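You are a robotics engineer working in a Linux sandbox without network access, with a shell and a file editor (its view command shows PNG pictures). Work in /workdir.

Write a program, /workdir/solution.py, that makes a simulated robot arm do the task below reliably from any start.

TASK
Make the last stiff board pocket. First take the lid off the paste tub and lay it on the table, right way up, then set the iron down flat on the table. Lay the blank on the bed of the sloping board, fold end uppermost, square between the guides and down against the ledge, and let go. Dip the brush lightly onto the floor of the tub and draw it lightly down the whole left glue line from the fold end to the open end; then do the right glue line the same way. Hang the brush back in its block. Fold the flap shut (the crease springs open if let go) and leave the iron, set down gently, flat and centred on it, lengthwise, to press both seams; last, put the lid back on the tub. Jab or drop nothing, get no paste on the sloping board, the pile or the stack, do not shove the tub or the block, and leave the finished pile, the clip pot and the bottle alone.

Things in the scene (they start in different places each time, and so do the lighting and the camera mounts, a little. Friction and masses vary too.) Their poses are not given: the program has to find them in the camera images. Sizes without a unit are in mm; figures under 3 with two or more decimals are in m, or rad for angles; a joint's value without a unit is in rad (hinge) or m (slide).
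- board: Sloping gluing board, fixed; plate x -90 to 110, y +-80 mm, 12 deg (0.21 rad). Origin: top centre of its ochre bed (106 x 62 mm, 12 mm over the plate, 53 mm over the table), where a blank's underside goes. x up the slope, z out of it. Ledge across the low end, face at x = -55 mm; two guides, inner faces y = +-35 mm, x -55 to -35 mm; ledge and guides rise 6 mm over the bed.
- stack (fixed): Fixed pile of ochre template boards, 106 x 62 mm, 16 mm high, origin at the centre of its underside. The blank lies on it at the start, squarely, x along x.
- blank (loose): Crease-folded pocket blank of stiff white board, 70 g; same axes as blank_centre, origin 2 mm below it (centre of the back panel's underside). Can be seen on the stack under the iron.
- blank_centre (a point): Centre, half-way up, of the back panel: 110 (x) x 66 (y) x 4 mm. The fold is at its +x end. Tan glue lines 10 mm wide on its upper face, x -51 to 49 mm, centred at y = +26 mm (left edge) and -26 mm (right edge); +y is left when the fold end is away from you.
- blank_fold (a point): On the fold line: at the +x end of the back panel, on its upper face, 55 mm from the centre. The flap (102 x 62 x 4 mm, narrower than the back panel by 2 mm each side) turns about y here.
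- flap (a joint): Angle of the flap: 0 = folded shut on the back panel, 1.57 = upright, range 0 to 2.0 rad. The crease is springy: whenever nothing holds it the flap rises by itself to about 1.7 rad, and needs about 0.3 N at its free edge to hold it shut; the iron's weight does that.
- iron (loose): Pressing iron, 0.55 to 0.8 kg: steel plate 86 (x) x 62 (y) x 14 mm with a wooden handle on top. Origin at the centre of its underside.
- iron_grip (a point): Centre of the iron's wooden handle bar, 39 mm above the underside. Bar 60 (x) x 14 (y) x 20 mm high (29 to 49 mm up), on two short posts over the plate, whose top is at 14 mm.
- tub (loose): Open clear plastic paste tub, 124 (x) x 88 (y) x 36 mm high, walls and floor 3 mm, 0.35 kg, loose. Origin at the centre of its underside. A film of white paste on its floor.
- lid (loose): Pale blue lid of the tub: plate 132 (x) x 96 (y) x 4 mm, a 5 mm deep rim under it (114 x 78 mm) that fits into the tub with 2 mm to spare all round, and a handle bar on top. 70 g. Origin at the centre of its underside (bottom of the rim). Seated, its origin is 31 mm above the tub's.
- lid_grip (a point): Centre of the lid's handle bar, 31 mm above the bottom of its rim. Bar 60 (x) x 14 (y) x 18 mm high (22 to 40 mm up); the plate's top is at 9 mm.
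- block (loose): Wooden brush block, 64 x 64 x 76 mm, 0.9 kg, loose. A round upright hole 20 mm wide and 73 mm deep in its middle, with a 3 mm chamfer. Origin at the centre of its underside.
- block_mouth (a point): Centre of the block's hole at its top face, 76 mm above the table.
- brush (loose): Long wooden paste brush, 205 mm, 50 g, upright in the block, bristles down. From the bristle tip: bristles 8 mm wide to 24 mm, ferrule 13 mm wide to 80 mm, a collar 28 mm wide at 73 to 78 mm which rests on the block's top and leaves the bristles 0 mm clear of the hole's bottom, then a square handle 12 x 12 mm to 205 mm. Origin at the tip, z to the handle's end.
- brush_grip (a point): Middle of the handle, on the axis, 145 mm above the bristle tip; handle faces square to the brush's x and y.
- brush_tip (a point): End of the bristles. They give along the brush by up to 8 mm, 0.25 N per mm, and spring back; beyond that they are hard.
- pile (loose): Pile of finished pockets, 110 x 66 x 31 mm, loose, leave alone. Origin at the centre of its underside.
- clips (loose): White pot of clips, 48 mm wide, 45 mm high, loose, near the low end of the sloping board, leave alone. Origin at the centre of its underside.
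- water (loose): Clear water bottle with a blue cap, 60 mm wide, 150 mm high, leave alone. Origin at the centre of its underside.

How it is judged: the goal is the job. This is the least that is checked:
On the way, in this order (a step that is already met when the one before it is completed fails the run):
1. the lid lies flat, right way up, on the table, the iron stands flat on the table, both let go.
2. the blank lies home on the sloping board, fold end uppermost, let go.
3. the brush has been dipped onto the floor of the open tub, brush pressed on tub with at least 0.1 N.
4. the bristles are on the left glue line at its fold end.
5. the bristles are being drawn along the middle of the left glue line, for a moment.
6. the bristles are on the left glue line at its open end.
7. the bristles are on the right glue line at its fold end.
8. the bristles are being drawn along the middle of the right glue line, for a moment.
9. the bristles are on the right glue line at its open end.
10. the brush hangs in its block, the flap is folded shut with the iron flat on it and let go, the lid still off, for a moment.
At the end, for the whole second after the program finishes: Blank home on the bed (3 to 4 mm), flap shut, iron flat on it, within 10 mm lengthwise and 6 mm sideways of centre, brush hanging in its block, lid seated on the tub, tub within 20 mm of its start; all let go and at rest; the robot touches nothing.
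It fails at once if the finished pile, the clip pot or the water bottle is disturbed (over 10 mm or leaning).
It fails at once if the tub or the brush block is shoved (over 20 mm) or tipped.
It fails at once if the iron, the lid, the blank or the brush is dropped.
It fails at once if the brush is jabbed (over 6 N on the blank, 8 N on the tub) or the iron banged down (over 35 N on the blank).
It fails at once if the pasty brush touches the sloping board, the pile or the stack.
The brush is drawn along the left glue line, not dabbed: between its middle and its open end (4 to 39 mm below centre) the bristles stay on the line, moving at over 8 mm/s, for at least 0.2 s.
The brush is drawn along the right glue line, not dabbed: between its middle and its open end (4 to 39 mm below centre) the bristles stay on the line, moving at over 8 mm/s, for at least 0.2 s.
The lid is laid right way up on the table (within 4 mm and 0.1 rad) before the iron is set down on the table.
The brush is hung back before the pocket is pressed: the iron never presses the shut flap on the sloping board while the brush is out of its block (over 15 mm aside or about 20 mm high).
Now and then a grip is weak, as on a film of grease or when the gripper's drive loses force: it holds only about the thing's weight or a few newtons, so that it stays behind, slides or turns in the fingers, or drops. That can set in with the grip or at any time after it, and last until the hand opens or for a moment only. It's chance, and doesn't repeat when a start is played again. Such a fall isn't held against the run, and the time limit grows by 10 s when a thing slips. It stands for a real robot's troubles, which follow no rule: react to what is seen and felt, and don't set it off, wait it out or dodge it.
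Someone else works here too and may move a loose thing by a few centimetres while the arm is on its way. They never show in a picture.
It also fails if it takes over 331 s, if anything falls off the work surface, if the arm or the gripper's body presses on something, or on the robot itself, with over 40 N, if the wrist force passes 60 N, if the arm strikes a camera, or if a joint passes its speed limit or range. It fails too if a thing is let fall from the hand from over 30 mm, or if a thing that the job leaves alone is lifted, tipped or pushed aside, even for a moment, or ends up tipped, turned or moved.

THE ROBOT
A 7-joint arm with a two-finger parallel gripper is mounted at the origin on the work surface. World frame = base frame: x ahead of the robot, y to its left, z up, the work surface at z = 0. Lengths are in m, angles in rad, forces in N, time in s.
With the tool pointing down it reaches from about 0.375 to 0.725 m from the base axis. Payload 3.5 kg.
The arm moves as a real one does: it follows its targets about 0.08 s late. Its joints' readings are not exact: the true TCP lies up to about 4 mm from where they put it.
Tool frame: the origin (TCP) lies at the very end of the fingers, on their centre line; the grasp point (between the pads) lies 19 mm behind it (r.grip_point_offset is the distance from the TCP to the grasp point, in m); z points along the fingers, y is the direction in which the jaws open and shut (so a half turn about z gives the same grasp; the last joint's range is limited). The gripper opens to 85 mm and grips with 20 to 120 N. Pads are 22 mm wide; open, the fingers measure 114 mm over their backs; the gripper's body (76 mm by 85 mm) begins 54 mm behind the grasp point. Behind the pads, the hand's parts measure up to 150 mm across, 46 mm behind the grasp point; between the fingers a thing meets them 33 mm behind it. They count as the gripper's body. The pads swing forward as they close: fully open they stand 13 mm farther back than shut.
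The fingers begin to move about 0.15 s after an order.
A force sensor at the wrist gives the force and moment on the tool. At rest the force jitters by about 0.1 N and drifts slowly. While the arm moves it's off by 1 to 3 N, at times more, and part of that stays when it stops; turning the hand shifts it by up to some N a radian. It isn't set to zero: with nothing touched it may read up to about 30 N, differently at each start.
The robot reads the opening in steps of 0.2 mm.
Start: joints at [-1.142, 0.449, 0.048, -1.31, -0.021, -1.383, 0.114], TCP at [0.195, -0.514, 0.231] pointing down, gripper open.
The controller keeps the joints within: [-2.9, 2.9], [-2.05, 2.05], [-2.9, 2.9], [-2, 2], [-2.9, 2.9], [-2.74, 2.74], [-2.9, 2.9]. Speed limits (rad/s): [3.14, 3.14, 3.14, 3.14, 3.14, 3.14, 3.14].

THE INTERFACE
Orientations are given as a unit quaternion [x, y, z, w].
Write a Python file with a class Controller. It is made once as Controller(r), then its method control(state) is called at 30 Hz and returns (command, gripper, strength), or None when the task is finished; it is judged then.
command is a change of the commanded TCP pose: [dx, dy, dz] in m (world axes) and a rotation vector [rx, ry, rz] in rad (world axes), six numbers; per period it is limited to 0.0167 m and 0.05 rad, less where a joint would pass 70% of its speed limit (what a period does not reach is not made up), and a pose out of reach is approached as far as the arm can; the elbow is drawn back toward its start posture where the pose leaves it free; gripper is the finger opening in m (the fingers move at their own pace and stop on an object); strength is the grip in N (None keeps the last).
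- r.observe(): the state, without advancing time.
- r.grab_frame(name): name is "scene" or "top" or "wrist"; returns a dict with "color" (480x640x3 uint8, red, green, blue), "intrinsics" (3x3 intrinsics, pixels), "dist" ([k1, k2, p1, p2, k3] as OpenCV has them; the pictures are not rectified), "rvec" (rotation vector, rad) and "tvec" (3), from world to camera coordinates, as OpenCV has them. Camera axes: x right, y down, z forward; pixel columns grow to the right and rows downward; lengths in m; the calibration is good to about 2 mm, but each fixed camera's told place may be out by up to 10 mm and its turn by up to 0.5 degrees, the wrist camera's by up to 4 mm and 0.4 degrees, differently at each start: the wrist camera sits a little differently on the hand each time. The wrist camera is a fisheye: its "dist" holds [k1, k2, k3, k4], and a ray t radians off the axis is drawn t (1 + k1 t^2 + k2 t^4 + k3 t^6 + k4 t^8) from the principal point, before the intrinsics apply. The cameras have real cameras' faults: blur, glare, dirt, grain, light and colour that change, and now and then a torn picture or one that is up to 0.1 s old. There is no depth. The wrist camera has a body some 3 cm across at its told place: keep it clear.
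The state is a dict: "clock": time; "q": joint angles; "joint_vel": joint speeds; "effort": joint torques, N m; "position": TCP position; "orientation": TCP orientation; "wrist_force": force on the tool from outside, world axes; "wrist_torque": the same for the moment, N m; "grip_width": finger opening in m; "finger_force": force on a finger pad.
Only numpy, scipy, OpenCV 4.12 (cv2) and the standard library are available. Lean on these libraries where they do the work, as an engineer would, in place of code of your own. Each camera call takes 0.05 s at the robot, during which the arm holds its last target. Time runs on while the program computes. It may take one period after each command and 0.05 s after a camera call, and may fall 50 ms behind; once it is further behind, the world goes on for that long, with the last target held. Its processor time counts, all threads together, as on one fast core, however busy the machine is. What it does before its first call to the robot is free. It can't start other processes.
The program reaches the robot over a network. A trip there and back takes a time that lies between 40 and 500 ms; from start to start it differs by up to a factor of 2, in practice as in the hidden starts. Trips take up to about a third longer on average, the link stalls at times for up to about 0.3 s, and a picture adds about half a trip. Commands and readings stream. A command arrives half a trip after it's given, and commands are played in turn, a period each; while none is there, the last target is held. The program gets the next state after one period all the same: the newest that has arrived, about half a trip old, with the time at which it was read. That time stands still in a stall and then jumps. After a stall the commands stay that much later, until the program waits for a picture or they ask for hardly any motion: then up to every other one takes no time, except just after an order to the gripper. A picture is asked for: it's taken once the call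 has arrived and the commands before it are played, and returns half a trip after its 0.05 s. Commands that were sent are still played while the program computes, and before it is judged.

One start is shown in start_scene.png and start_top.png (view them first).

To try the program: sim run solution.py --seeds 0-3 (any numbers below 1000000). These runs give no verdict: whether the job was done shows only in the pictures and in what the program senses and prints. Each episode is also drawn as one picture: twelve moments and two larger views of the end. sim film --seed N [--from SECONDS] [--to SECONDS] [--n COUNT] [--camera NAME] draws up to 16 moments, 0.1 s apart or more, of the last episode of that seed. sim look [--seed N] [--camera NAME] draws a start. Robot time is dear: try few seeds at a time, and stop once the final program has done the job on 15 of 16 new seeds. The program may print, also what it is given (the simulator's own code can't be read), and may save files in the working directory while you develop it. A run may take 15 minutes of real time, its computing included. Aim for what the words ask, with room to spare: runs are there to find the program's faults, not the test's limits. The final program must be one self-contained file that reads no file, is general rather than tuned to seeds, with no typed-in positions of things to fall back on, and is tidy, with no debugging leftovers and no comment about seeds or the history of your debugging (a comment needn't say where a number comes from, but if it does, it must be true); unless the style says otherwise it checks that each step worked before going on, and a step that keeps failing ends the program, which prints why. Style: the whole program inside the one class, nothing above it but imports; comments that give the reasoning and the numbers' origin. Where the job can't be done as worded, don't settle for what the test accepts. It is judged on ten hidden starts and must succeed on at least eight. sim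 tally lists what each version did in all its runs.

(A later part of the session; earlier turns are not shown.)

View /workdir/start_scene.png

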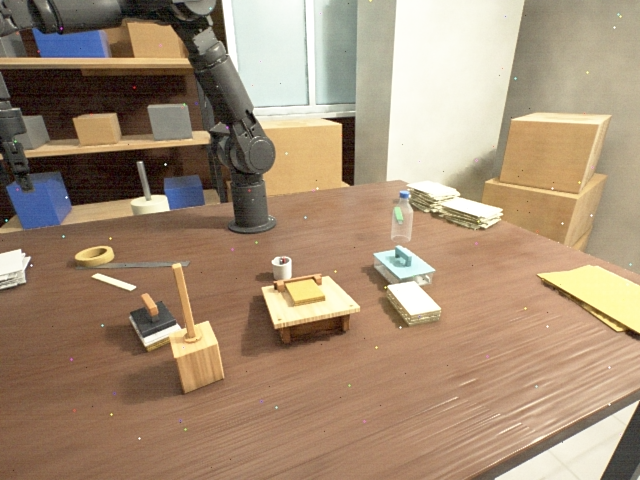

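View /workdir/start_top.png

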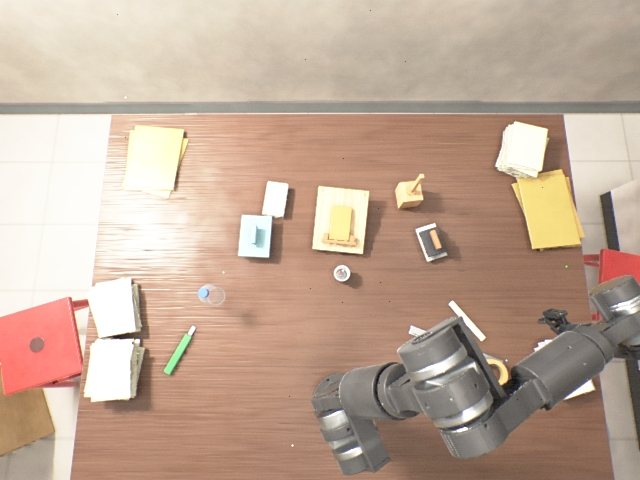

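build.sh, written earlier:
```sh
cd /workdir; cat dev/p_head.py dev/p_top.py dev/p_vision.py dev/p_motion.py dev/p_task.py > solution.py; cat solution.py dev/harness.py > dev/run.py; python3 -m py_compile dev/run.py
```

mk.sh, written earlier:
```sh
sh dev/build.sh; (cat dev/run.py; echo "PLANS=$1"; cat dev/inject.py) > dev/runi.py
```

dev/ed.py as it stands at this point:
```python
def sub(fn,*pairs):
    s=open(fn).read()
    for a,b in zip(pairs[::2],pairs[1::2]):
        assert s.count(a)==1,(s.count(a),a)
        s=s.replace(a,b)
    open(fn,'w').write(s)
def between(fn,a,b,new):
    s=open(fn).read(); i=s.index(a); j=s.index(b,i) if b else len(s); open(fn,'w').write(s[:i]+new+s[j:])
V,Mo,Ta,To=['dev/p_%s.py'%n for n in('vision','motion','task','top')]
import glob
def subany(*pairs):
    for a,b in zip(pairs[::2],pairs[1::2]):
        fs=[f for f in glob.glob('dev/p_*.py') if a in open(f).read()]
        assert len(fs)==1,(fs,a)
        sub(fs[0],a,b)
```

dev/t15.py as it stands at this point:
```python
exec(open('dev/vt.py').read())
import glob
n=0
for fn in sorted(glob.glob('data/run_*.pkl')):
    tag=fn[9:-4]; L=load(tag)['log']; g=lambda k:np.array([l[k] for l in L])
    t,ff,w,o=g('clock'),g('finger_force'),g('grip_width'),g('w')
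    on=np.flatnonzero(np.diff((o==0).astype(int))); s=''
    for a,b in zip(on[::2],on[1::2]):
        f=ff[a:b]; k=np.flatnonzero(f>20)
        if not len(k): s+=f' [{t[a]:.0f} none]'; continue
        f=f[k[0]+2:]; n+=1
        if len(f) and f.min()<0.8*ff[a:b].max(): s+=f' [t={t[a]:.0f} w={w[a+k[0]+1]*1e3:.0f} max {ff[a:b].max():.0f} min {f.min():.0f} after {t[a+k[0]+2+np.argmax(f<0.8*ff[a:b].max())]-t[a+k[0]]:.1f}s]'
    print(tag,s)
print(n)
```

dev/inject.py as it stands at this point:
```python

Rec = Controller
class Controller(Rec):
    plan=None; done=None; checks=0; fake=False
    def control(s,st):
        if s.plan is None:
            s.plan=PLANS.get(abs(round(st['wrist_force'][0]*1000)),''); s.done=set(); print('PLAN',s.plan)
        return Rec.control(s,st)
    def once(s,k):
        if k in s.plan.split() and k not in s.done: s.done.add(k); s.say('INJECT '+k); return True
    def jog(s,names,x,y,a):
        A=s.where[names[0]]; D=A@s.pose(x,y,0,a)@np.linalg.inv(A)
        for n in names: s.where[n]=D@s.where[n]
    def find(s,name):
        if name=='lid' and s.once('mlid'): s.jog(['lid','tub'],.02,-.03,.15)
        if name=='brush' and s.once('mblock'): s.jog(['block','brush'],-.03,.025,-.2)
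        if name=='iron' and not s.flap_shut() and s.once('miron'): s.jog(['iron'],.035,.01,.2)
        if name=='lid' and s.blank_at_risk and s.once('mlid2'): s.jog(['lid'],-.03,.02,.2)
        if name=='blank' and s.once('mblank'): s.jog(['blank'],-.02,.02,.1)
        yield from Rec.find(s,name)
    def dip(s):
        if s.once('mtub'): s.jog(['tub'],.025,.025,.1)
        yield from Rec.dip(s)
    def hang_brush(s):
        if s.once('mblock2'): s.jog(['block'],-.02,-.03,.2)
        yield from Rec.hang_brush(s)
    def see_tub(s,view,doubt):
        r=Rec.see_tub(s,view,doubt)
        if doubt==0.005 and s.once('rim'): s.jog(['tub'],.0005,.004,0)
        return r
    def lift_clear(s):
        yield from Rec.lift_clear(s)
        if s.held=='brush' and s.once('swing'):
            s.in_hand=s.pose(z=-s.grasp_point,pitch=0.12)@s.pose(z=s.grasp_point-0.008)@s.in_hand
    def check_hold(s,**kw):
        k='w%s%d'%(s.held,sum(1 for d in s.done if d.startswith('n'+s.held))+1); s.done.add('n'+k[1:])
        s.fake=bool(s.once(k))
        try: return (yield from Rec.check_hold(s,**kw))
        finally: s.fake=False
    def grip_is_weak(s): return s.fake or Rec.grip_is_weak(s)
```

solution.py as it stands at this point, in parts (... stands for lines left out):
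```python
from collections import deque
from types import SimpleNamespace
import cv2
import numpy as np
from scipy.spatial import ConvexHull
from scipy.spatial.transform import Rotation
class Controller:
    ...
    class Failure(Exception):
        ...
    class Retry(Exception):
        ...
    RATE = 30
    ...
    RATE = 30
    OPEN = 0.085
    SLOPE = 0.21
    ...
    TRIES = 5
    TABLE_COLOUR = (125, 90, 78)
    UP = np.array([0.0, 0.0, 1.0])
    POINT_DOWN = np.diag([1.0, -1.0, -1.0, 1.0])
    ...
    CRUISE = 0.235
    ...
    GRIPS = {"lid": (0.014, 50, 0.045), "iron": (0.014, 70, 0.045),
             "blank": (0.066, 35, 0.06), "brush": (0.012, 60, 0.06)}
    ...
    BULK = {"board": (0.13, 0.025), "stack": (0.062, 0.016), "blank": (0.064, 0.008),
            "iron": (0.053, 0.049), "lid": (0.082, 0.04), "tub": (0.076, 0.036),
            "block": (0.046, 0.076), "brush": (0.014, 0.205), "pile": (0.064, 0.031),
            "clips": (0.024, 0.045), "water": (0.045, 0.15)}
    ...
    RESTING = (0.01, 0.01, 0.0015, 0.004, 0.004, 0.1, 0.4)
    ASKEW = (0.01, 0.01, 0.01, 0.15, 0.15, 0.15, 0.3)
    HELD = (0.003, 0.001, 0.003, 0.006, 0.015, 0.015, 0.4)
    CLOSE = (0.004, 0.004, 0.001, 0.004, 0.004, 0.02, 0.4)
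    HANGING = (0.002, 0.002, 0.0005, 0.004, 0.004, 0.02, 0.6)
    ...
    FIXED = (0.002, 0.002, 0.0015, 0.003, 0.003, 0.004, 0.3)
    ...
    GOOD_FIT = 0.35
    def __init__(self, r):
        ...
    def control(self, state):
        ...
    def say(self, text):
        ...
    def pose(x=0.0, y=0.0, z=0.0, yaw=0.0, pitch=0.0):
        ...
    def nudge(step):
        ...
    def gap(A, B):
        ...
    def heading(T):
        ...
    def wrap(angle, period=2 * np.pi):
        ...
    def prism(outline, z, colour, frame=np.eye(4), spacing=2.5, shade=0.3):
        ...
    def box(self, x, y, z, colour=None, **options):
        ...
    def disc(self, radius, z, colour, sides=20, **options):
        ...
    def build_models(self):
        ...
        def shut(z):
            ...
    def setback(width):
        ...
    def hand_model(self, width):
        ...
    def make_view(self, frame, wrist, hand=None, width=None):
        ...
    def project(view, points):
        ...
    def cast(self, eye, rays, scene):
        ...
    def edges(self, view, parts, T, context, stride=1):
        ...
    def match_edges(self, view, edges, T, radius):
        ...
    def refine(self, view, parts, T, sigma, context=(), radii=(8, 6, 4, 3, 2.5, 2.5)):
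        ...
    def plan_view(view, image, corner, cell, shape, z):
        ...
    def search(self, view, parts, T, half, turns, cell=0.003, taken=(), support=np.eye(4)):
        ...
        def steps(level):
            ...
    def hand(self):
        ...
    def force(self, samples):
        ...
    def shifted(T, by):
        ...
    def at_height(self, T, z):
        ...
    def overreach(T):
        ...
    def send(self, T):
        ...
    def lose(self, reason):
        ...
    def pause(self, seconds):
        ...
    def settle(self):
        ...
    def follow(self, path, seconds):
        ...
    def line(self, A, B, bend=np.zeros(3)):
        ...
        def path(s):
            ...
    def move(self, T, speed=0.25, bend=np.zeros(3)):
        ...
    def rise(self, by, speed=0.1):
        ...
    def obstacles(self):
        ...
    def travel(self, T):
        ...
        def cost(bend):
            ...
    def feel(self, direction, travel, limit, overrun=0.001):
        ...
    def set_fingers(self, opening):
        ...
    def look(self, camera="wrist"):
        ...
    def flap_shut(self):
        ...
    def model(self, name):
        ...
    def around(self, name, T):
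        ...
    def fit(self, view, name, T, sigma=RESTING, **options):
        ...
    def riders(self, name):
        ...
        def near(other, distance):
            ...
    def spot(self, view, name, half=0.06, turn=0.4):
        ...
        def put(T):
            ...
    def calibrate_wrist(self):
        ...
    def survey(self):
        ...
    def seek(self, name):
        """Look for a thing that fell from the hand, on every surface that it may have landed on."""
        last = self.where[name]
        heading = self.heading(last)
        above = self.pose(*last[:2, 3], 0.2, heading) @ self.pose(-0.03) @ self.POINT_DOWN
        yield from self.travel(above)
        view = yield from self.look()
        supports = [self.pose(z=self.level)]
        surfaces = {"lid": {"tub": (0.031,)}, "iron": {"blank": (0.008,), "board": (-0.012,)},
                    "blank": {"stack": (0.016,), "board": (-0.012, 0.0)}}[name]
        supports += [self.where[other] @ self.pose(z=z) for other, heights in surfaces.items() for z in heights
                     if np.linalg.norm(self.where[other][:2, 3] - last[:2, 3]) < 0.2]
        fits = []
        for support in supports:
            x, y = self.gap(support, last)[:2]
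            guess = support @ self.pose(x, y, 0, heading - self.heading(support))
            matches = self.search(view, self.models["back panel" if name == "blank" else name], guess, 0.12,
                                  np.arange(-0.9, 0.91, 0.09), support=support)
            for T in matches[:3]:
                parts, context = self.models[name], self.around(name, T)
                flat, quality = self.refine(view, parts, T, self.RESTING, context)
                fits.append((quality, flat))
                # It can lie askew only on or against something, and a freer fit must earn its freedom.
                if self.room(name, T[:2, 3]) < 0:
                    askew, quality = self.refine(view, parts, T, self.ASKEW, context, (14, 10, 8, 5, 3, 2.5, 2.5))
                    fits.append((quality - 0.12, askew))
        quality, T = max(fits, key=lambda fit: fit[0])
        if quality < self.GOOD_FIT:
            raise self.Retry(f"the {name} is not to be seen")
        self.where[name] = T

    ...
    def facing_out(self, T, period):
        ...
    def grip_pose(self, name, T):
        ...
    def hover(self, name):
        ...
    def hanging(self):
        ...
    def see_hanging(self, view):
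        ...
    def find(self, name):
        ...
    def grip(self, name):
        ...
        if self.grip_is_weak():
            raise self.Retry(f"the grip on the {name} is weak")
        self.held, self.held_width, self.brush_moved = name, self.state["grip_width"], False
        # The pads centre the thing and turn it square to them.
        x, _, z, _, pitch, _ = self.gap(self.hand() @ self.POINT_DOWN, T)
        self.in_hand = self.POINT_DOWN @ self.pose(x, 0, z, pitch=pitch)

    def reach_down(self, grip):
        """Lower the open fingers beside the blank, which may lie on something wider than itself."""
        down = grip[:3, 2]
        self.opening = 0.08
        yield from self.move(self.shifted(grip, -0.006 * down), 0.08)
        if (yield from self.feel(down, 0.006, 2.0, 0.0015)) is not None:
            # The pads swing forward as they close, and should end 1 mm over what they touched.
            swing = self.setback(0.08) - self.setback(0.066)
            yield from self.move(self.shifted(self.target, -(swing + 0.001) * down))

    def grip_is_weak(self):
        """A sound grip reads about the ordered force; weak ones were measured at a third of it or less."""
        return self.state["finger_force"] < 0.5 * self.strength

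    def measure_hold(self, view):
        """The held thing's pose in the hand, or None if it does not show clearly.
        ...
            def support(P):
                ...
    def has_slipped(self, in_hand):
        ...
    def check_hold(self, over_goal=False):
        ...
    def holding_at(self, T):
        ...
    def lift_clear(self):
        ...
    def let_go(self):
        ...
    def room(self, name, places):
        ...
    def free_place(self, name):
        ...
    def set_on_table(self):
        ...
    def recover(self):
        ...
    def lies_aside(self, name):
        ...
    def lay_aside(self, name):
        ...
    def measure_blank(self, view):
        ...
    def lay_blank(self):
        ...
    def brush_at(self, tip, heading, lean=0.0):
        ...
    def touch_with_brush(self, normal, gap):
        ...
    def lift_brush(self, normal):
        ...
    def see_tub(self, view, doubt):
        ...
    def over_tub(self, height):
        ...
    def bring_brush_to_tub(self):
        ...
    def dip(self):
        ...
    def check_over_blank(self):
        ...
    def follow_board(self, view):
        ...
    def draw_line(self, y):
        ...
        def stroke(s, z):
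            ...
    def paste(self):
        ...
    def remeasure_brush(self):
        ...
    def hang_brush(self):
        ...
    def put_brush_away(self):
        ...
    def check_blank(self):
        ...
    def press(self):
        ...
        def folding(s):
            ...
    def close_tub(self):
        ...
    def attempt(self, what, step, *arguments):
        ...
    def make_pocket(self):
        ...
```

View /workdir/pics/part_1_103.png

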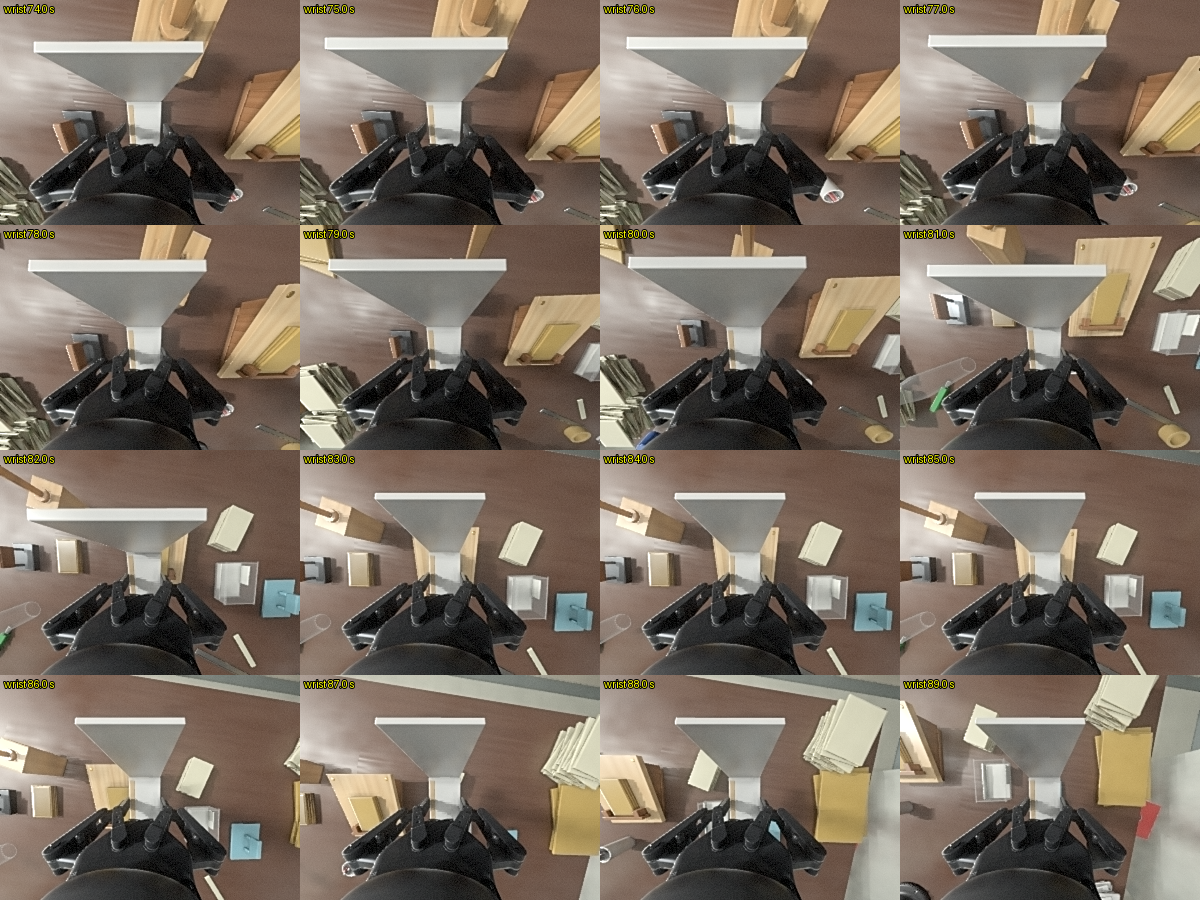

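```bash
cd /workdir && sim run solution.py --seeds 104-107 | grep -v "done:"
```

```text
seed 104: ran (219.8 s, 3.13 s of it while the program computed)
  peaks (forces smoothed over 0.04 s; joint_speed as a share of its limit): {'wrist_N': 10.94, 'joint_speed': 0.31}
  printed:
     218.3 s  the pocket is made
seed 105: ran (249.53 s, 3.09 s of it while the program computed)
  peaks (forces smoothed over 0.04 s; joint_speed as a share of its limit): {'wrist_N': 11.82, 'joint_speed': 0.23}
  printed:
     247.9 s  the pocket is made
seed 106: ran (213.12 s, 3.15 s of it while the program computed)
  peaks (forces smoothed over 0.04 s; joint_speed as a share of its limit): {'wrist_N': 13.84, 'joint_speed': 0.23}
  printed:
     211.6 s  the pocket is made
seed 107: ran (209.32 s, 3.57 s of it while the program computed)
  peaks (forces smoothed over 0.04 s; joint_speed as a share of its limit): {'wrist_N': 14.41, 'joint_speed': 0.34}
  printed:
     207.8 s  the pocket is made
seed 104 drawn, picture: /workdir/pics/film_32_104.png
seed 105 drawn, picture: /workdir/pics/film_32_105.png
seed 106 drawn, picture: /workdir/pics/film_32_106.png
seed 107 drawn, picture: /workdir/pics/film_32_107.png
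4 run
```

```bash
cd /workdir && sim run solution.py --seeds 108-111 | grep -v "done:"; cat > dev/ends.py <<'E'
import cv2,glob,sys,numpy as np
ims=[]
for s in sys.argv[1:]:
    im=cv2.imread(glob.glob(f'pics/film_*_{s}.png')[-1]); w=im[675:1000,:600]; sc=cv2.resize(im[450+70:450+195,900+20:900+260],(624,325),interpolation=cv2.INTER_CUBIC)
    im=np.hstack([w,sc[:,:400+150]]); cv2.putText(im,s,(500,25),0,.8,(0,255,0),2); ims.append(im)
if len(ims)%2: ims.append(ims[0]*0)
cv2.imwrite('m.png',np.vstack([np.hstack(ims[i:i+2]) for i in range(0,len(ims),2)]))
E
python3 dev/ends.py 101 102 104 105 106 107
```

View /workdir/m.png

```text
seed 108: ran (233.86 s, 3.48 s of it while the program computed)
  peaks (forces smoothed over 0.04 s; joint_speed as a share of its limit): {'wrist_N': 13.45, 'joint_speed': 0.28}
  printed:
      92.0 s  try 1 to paste both lines failed: the grip on the brush is weak
      99.1 s  try 2 to paste both lines failed: the grip on the brush is weak
     232.3 s  the pocket is made
seed 109: ran (246.31 s, 3.16 s of it while the program computed)
  peaks (forces smoothed over 0.04 s; joint_speed as a share of its limit): {'wrist_N': 13.29, 'joint_speed': 0.31}
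  printed:
     244.6 s  the pocket is made
seed 110: ran (236.07 s, 3.86 s of it while the program computed)
  peaks (forces smoothed over 0.04 s; joint_speed as a share of its limit): {'wrist_N': 17.88, 'joint_speed': 0.22}
  printed:
      25.7 s  try 1 to lay the lid on the table failed: the grip on the lid is weak
     234.5 s  the pocket is made
seed 111: ran (300.99 s, 5.29 s of it while the program computed)
  peaks (forces smoothed over 0.04 s; joint_speed as a share of its limit): {'wrist_N': 53.89, 'joint_speed': 0.26}
  printed:
      72.9 s  try 1 to lay the blank on the bed failed: the grip on the blank is weak
      89.6 s  try 2 to lay the blank on the bed failed: the blank has moved in the fingers
     269.6 s  try 1 to close the tub failed: the grip on the lid is weak
     299.4 s  the pocket is made
seed 108 drawn, picture: /workdir/pics/film_36_108.png
seed 109 drawn, picture: /workdir/pics/film_36_109.png
seed 110 drawn, picture: /workdir/pics/film_36_110.png
seed 111 drawn, picture: /workdir/pics/film_36_111.png
4 run
```

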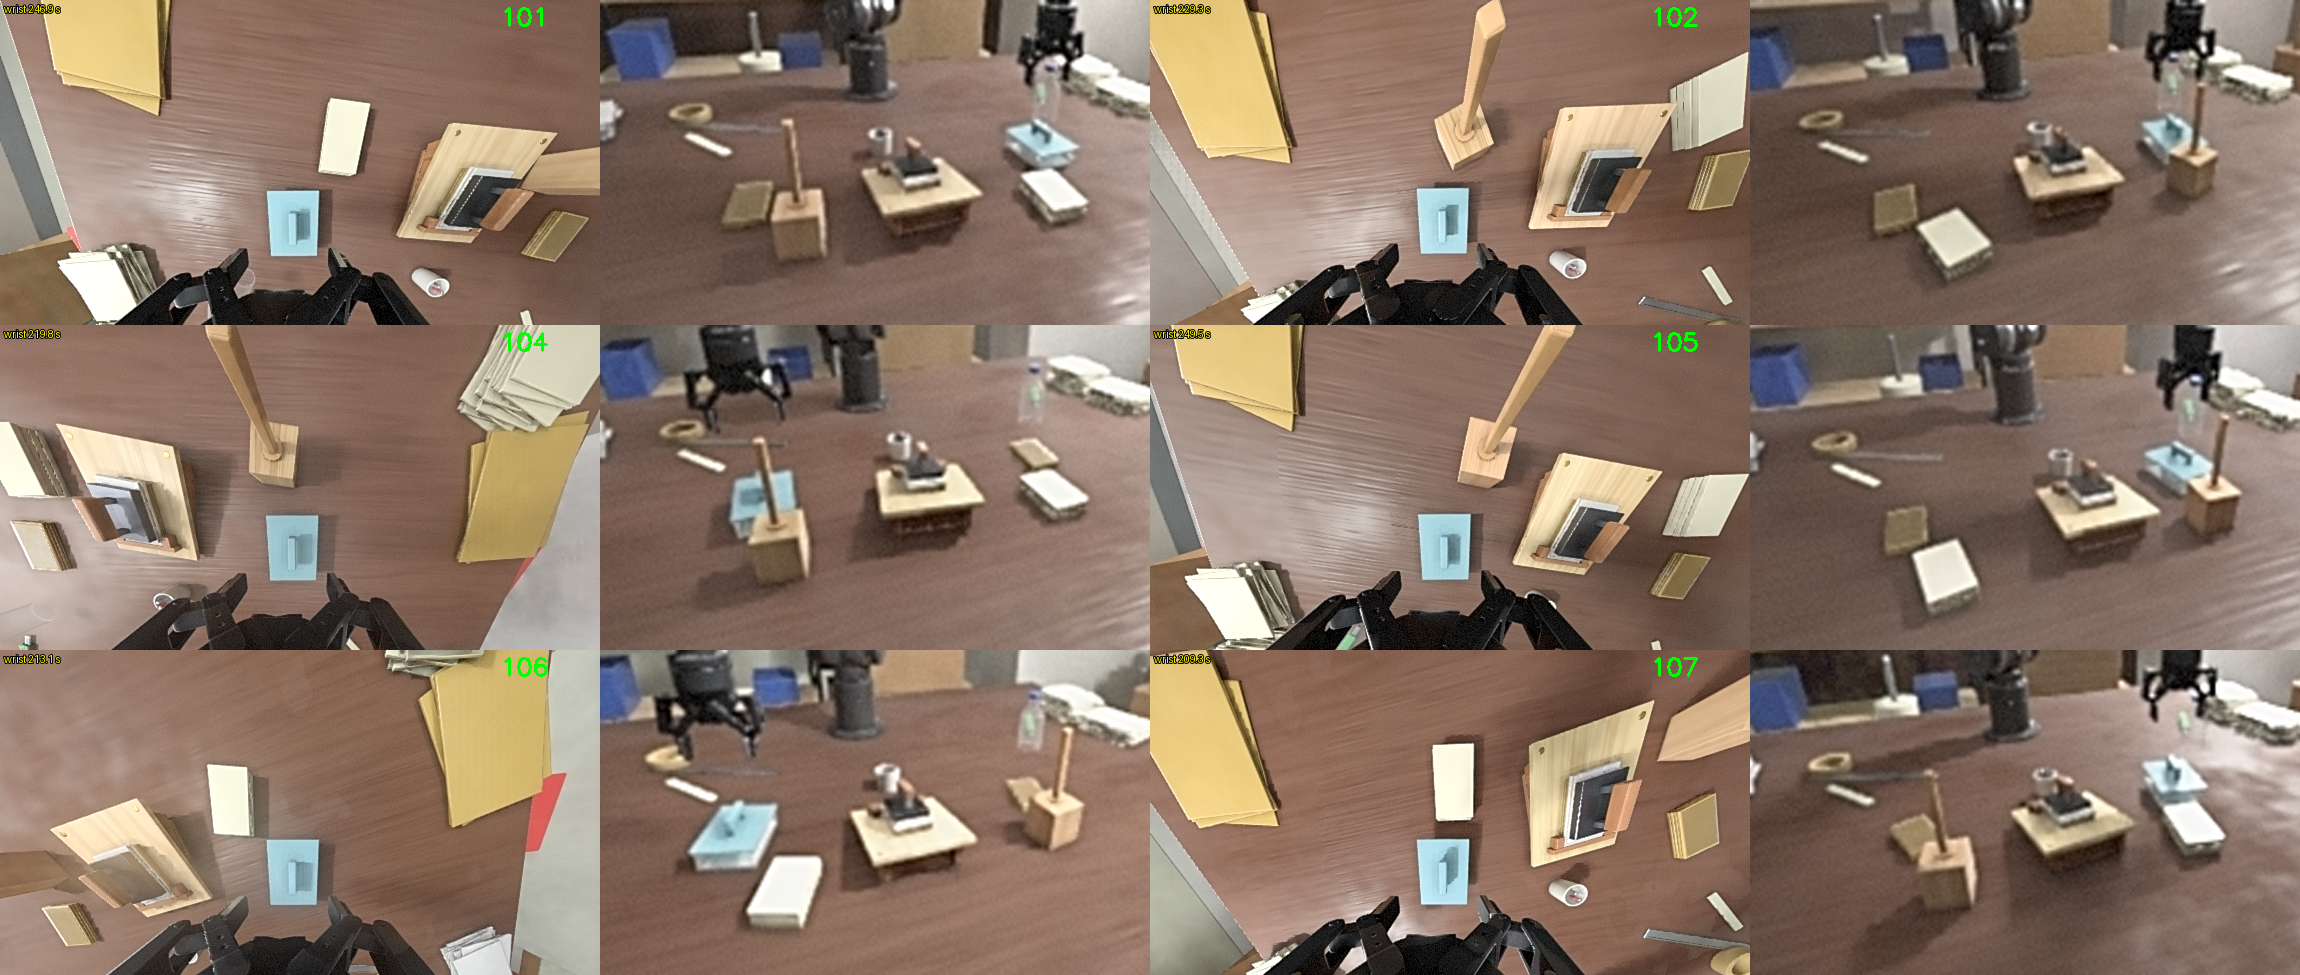

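```bash
cd /workdir && sim film --seed 111 --from 80 --to 110 --n 16 --camera wrist; sim film --seed 111 --from 86 --to 116 --n 16 --camera scene; sim tally | tail -1; ls pics | grep part
```

```text
picture: /workdir/pics/part_2_111.png
picture: /workdir/pics/part_3_111.png
version 10, solution.py as it stands: 12 runs, on seeds 100-111; peak wrist force 54 N, highest fall 8 mm, largest shift of a thing to be left alone 0 mm
part_0_7.png
part_1_103.png
part_2_111.png
part_3_111.png
```

View /workdir/pics/part_2_111.png

View /workdir/pics/part_3_111.png

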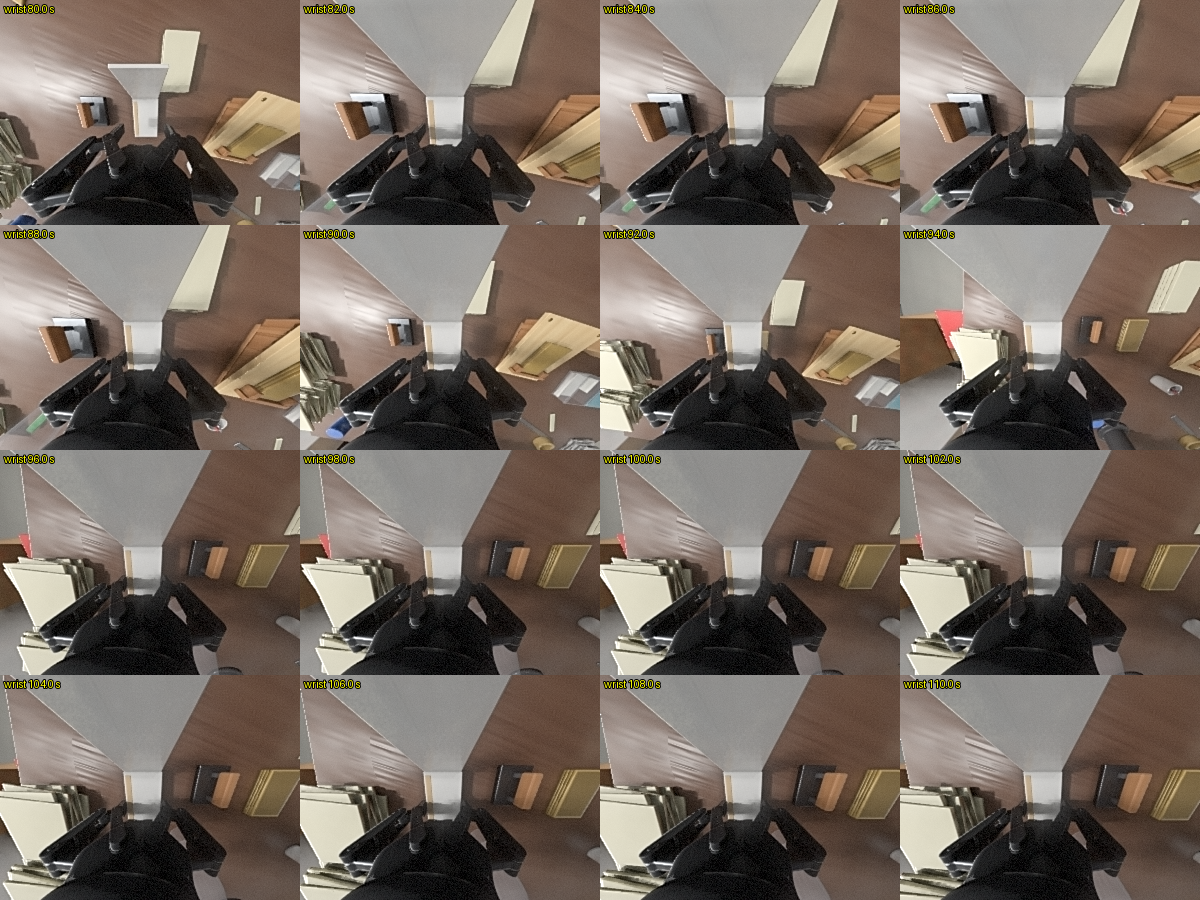

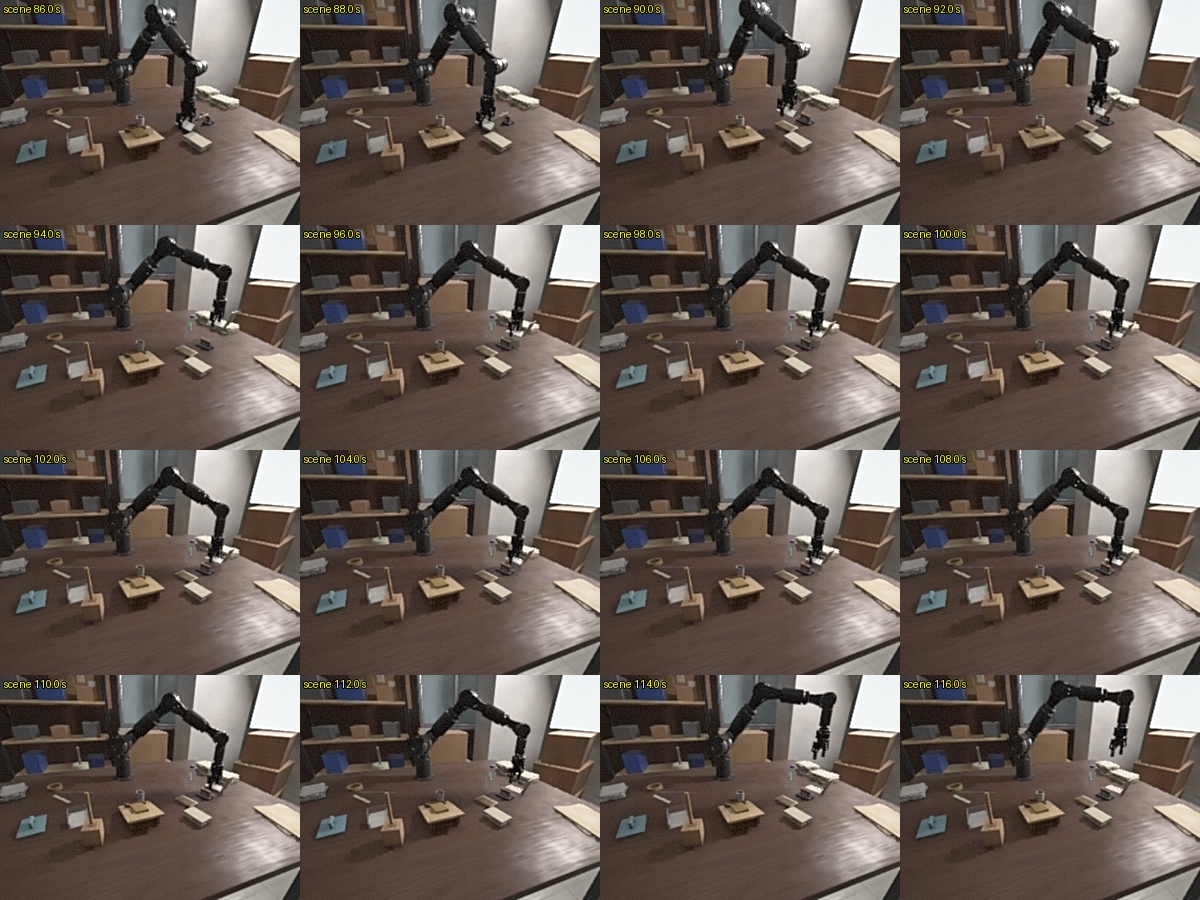

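```bash
cd /workdir && sim film --seed 111 --from 66 --to 83 --n 16 --camera wrist; sim film --seed 111 --from 110 --to 132 --n 16 --camera wrist; sim film --seed 111 --from 79 --to 90 --n 4 --camera scene
```

View /workdir/pics/part_4_111.png

View /workdir/pics/part_5_111.png

View /workdir/pics/part_6_111.png

```text
picture: /workdir/pics/part_4_111.png
picture: /workdir/pics/part_5_111.png
picture: /workdir/pics/part_6_111.png
```

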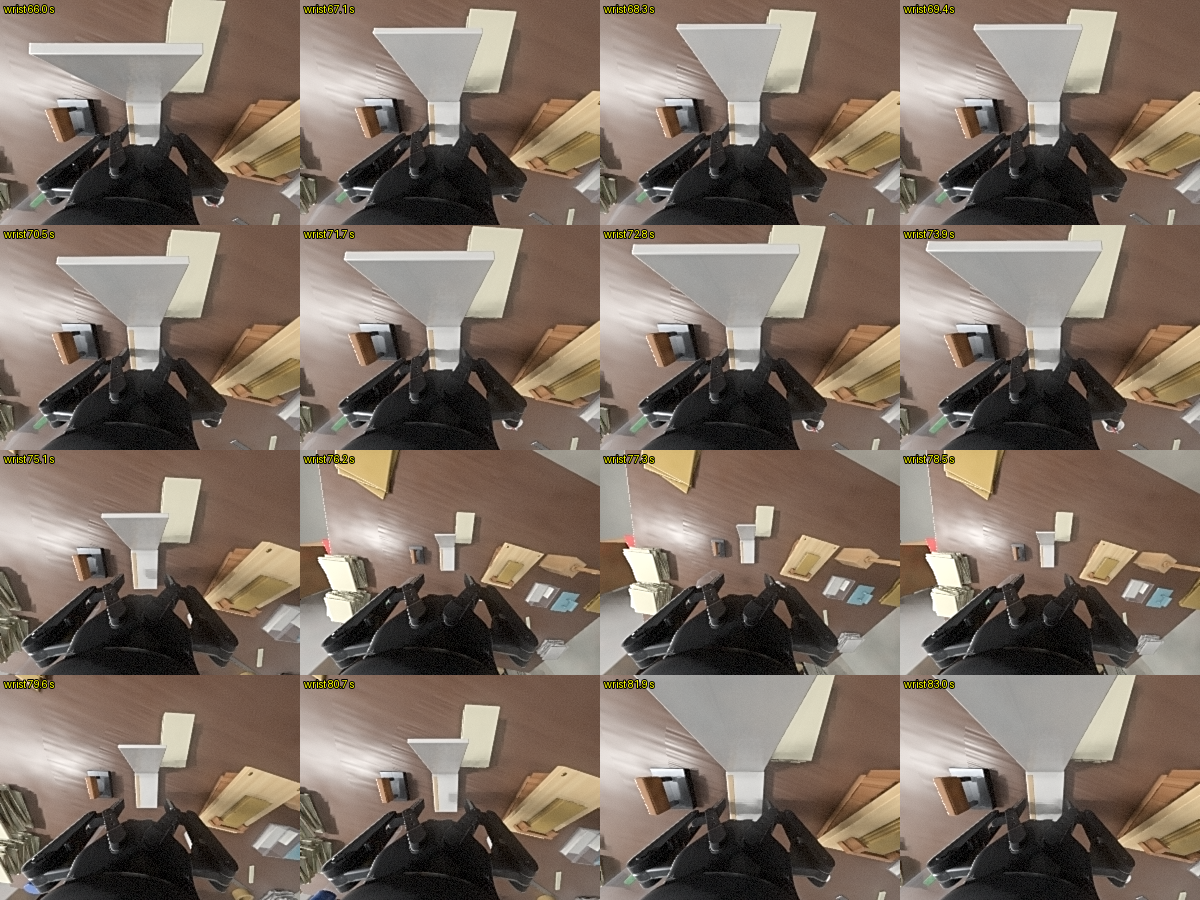

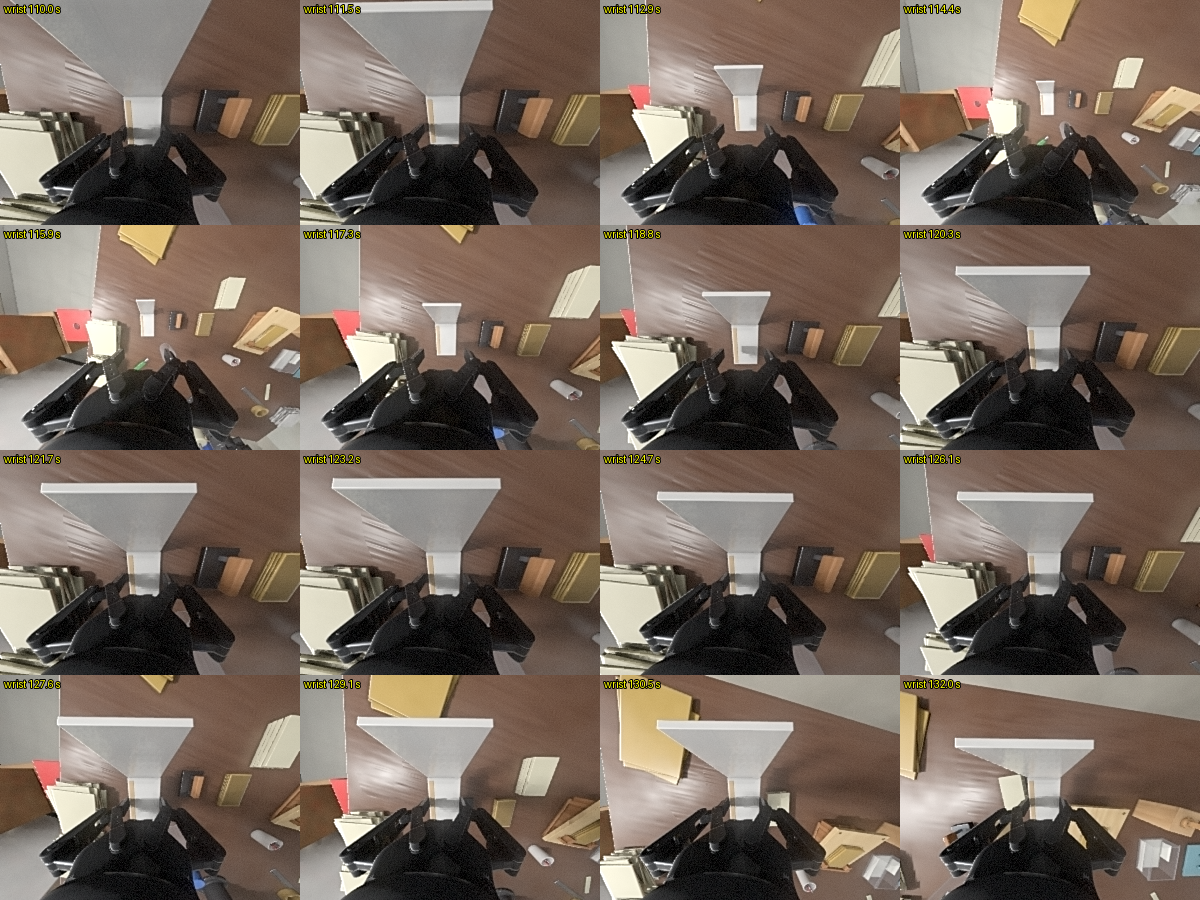

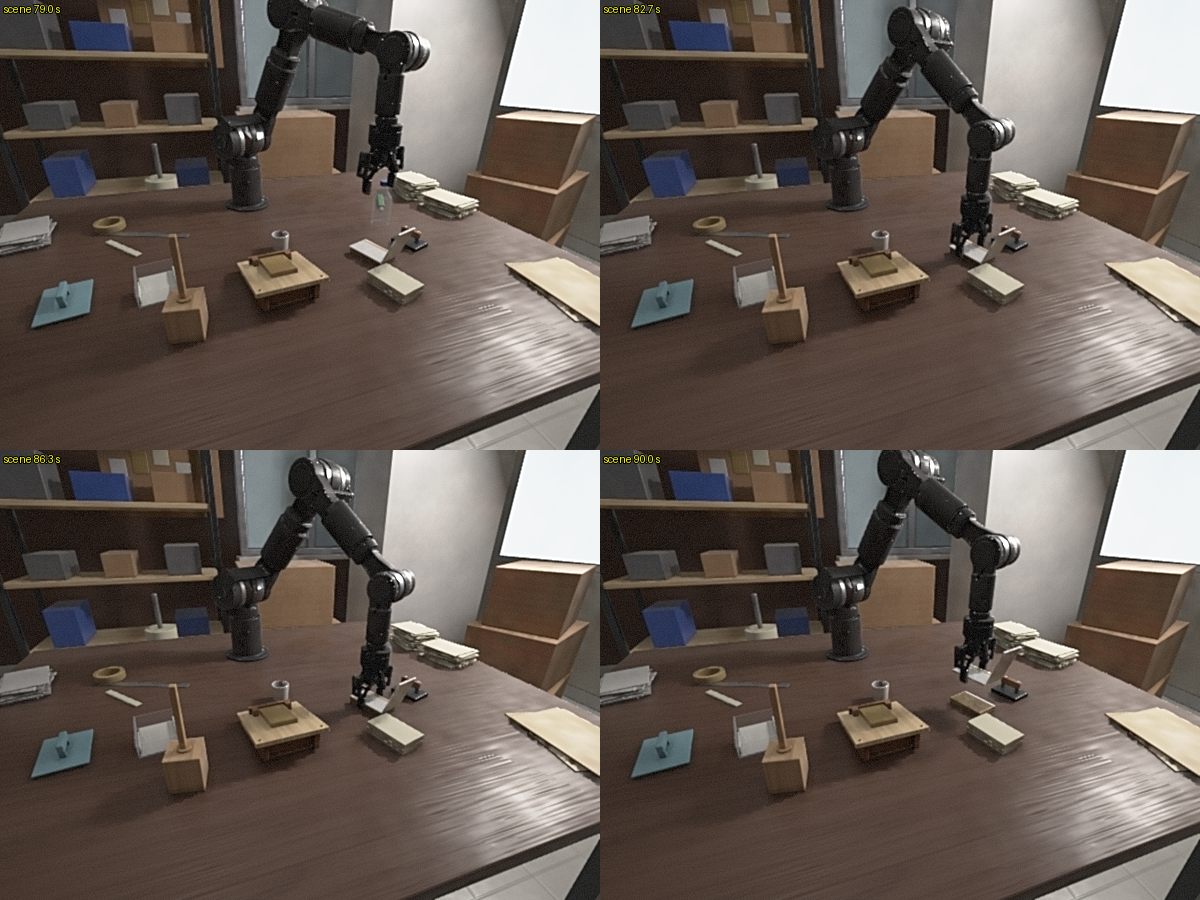

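```bash
cd /workdir && cp solution.py dev/v10.py && cat > /tmp/e.py <<'E'
exec(open('dev/ed.py').read())
f=[f for f in glob.glob('dev/p_*.py') if 'def reach_down' in open(f).read()][0]
between(f,'        down = grip[:3, 2]\n','    def grip_is_weak','''        down, self.opening = grip[:3, 2], 0.076
        # The pads swing forward as they close, so there must be room for that and 1 mm more.
        room = self.setback(0.076) - self.setback(0.066) + 0.001
        start = self.shifted(grip, -0.006 * down)
        yield from self.move(start, 0.08)
        felt = yield from self.feel(down, 0.006 + room, 2.0, 0.0015)
        yield from self.move(grip if felt is None else self.shifted(start, (felt - room) * down))

''')
subany('''                flat, quality = self.refine(view, parts, T, self.RESTING, context)
                fits.append((quality, flat))
''','''                flat, quality = self.refine(view, parts, T, self.RESTING, context)
                # From here the picture hardly tells one height from another, but what lies under the
                # thing's middle does; a seated lid is 5 mm under the tub's top.
                eye = flat[:3, 3] + 0.3 * self.UP
                under = max(self.level, eye[2] - self.cast(eye, -self.UP[None], context)[0][0])
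                if abs(flat[2, 3] - under) < 0.008:
                    fits.append((quality, flat))
''','''        quality, T = max(fits, key=lambda fit: fit[0])
''','''        quality, T = max(fits, key=lambda fit: fit[0], default=(0.0, None))
''')
E
python3 /tmp/e.py; sh dev/build.sh
cat > dev/t16.py <<'E'
exec(open('dev/vt.py').read())
import glob,collections
Q=collections.defaultdict(list)
for fn in sorted(glob.glob('data/run_*.pkl')):
    d=load(fn[9:-4])
    for x in d['fit']:
        if tuple(x['sigma'])==c.CLOSE: Q[x['name']].append(round(x['q'],2))
for k,v in Q.items(): print(k,sorted(map(float,v))[:12])
E
python3 dev/t16.py
python3 - <<'E'
s=open('/workdir/dev/inject.py').read()
s=s.replace('''    def lift_clear(s):
        yield from Rec.lift_clear(s)
''','''    def lift_clear(s):
        s.fake=bool(s.once('l'+s.held))
        try: yield from Rec.lift_clear(s)
        finally: s.fake=False
''').replace("PLANS.get(abs(round(st['wrist_force'][0]*1000)),'')","PLANS.get(abs(round(st['wrist_force'][0]*1000)),PLANS.get(0,''))")
s+='''    def make_pocket(s):
        for cmd in Rec.make_pocket(s):
            if 'short' in s.plan and s.held=='brush' or 'short' in s.plan and s.stop: return
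            yield cmd
    stop=False
    def paste(s):
        s.stop=True
        yield from Rec.paste(s)
'''
open('/workdir/dev/inject.py','w').write(s)
E
sh dev/mk.sh "{0:'short llid liron lblank wblank1'}"; sim run dev/runi.py --seeds 111,106
```

```text
lid [0.88, 0.89, 0.94, 0.99, 1.0, 1.0, 1.0, 1.0, 1.0, 1.0, 1.0, 1.0]
iron [0.48, 0.49, 0.51, 0.52, 0.54, 0.55, 0.55, 0.55, 0.57, 0.61, 0.61, 0.63]
blank [0.63, 0.68, 0.69, 0.69, 0.69, 0.69, 0.69, 0.69, 0.69, 0.69, 0.69, 0.69]
block [0.77, 0.83, 0.85, 0.85, 0.91, 0.92, 0.97, 0.98, 0.98, 0.99, 1.0]
shut blank [0.78, 0.78, 0.81, 0.81, 0.84, 0.87, 0.87, 0.93, 0.93, 0.95, 0.96, 0.98]
seed 111: ran (175.5 s, 3.63 s of it while the program computed)
  peaks (forces smoothed over 0.04 s; joint_speed as a share of its limit): {'wrist_N': 10.72, 'joint_speed': 0.22}
  printed:
    PLAN short llid liron lblank wblank1
    TAG 11263
      12.1 s  done: find the things
      19.6 s  INJECT llid
      26.3 s  try 1 to lay the lid on the table failed: the grip on the lid is weak
      49.9 s  done: lay the lid on the table
      59.7 s  INJECT liron
      66.8 s  try 1 to set the iron on the table failed: the grip on the iron is weak
      90.8 s  done: set the iron on the table
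     103.0 s  INJECT lblank
     109.4 s  try 1 to lay the blank on the bed failed: the grip on the blank is weak
     126.4 s  INJECT wblank1
     127.2 s  try 2 to lay the blank on the bed failed: the grip on the blank is weak
     174.0 s  done: lay the blank on the bed
     174.0 s  the pocket is made
seed 106: ran (174.47 s, 4.21 s of it while the program computed)
  peaks (forces smoothed over 0.04 s; joint_speed as a share of its limit): {'wrist_N': 36.8, 'joint_speed': 0.24}
  printed:
    PLAN short llid liron lblank wblank1
    TAG 1793
      11.8 s  done: find the things
      19.3 s  INJECT llid
      24.9 s  try 1 to lay the lid on the table failed: the grip on the lid is weak
      46.8 s  done: lay the lid on the table
      56.1 s  INJECT liron
      62.8 s  try 1 to set the iron on the table failed: the grip on the iron is weak
      85.3 s  done: set the iron on the table
      96.9 s  INJECT lblank
      99.7 s  try 1 to lay the blank on the bed failed: the grip on the blank is weak
     115.6 s  INJECT wblank1
     116.4 s  try 2 to lay the blank on the bed failed: the grip on the blank is weak
     141.4 s  try 3 to lay the blank on the bed failed: the blank slipped out of the fingers
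     173.1 s  done: lay the blank on the bed
     173.1 s  the pocket is made
seed 106 drawn, picture: /workdir/pics/film_38_106.png
seed 111 drawn, picture: /workdir/pics/film_38_111.png
2 run
```

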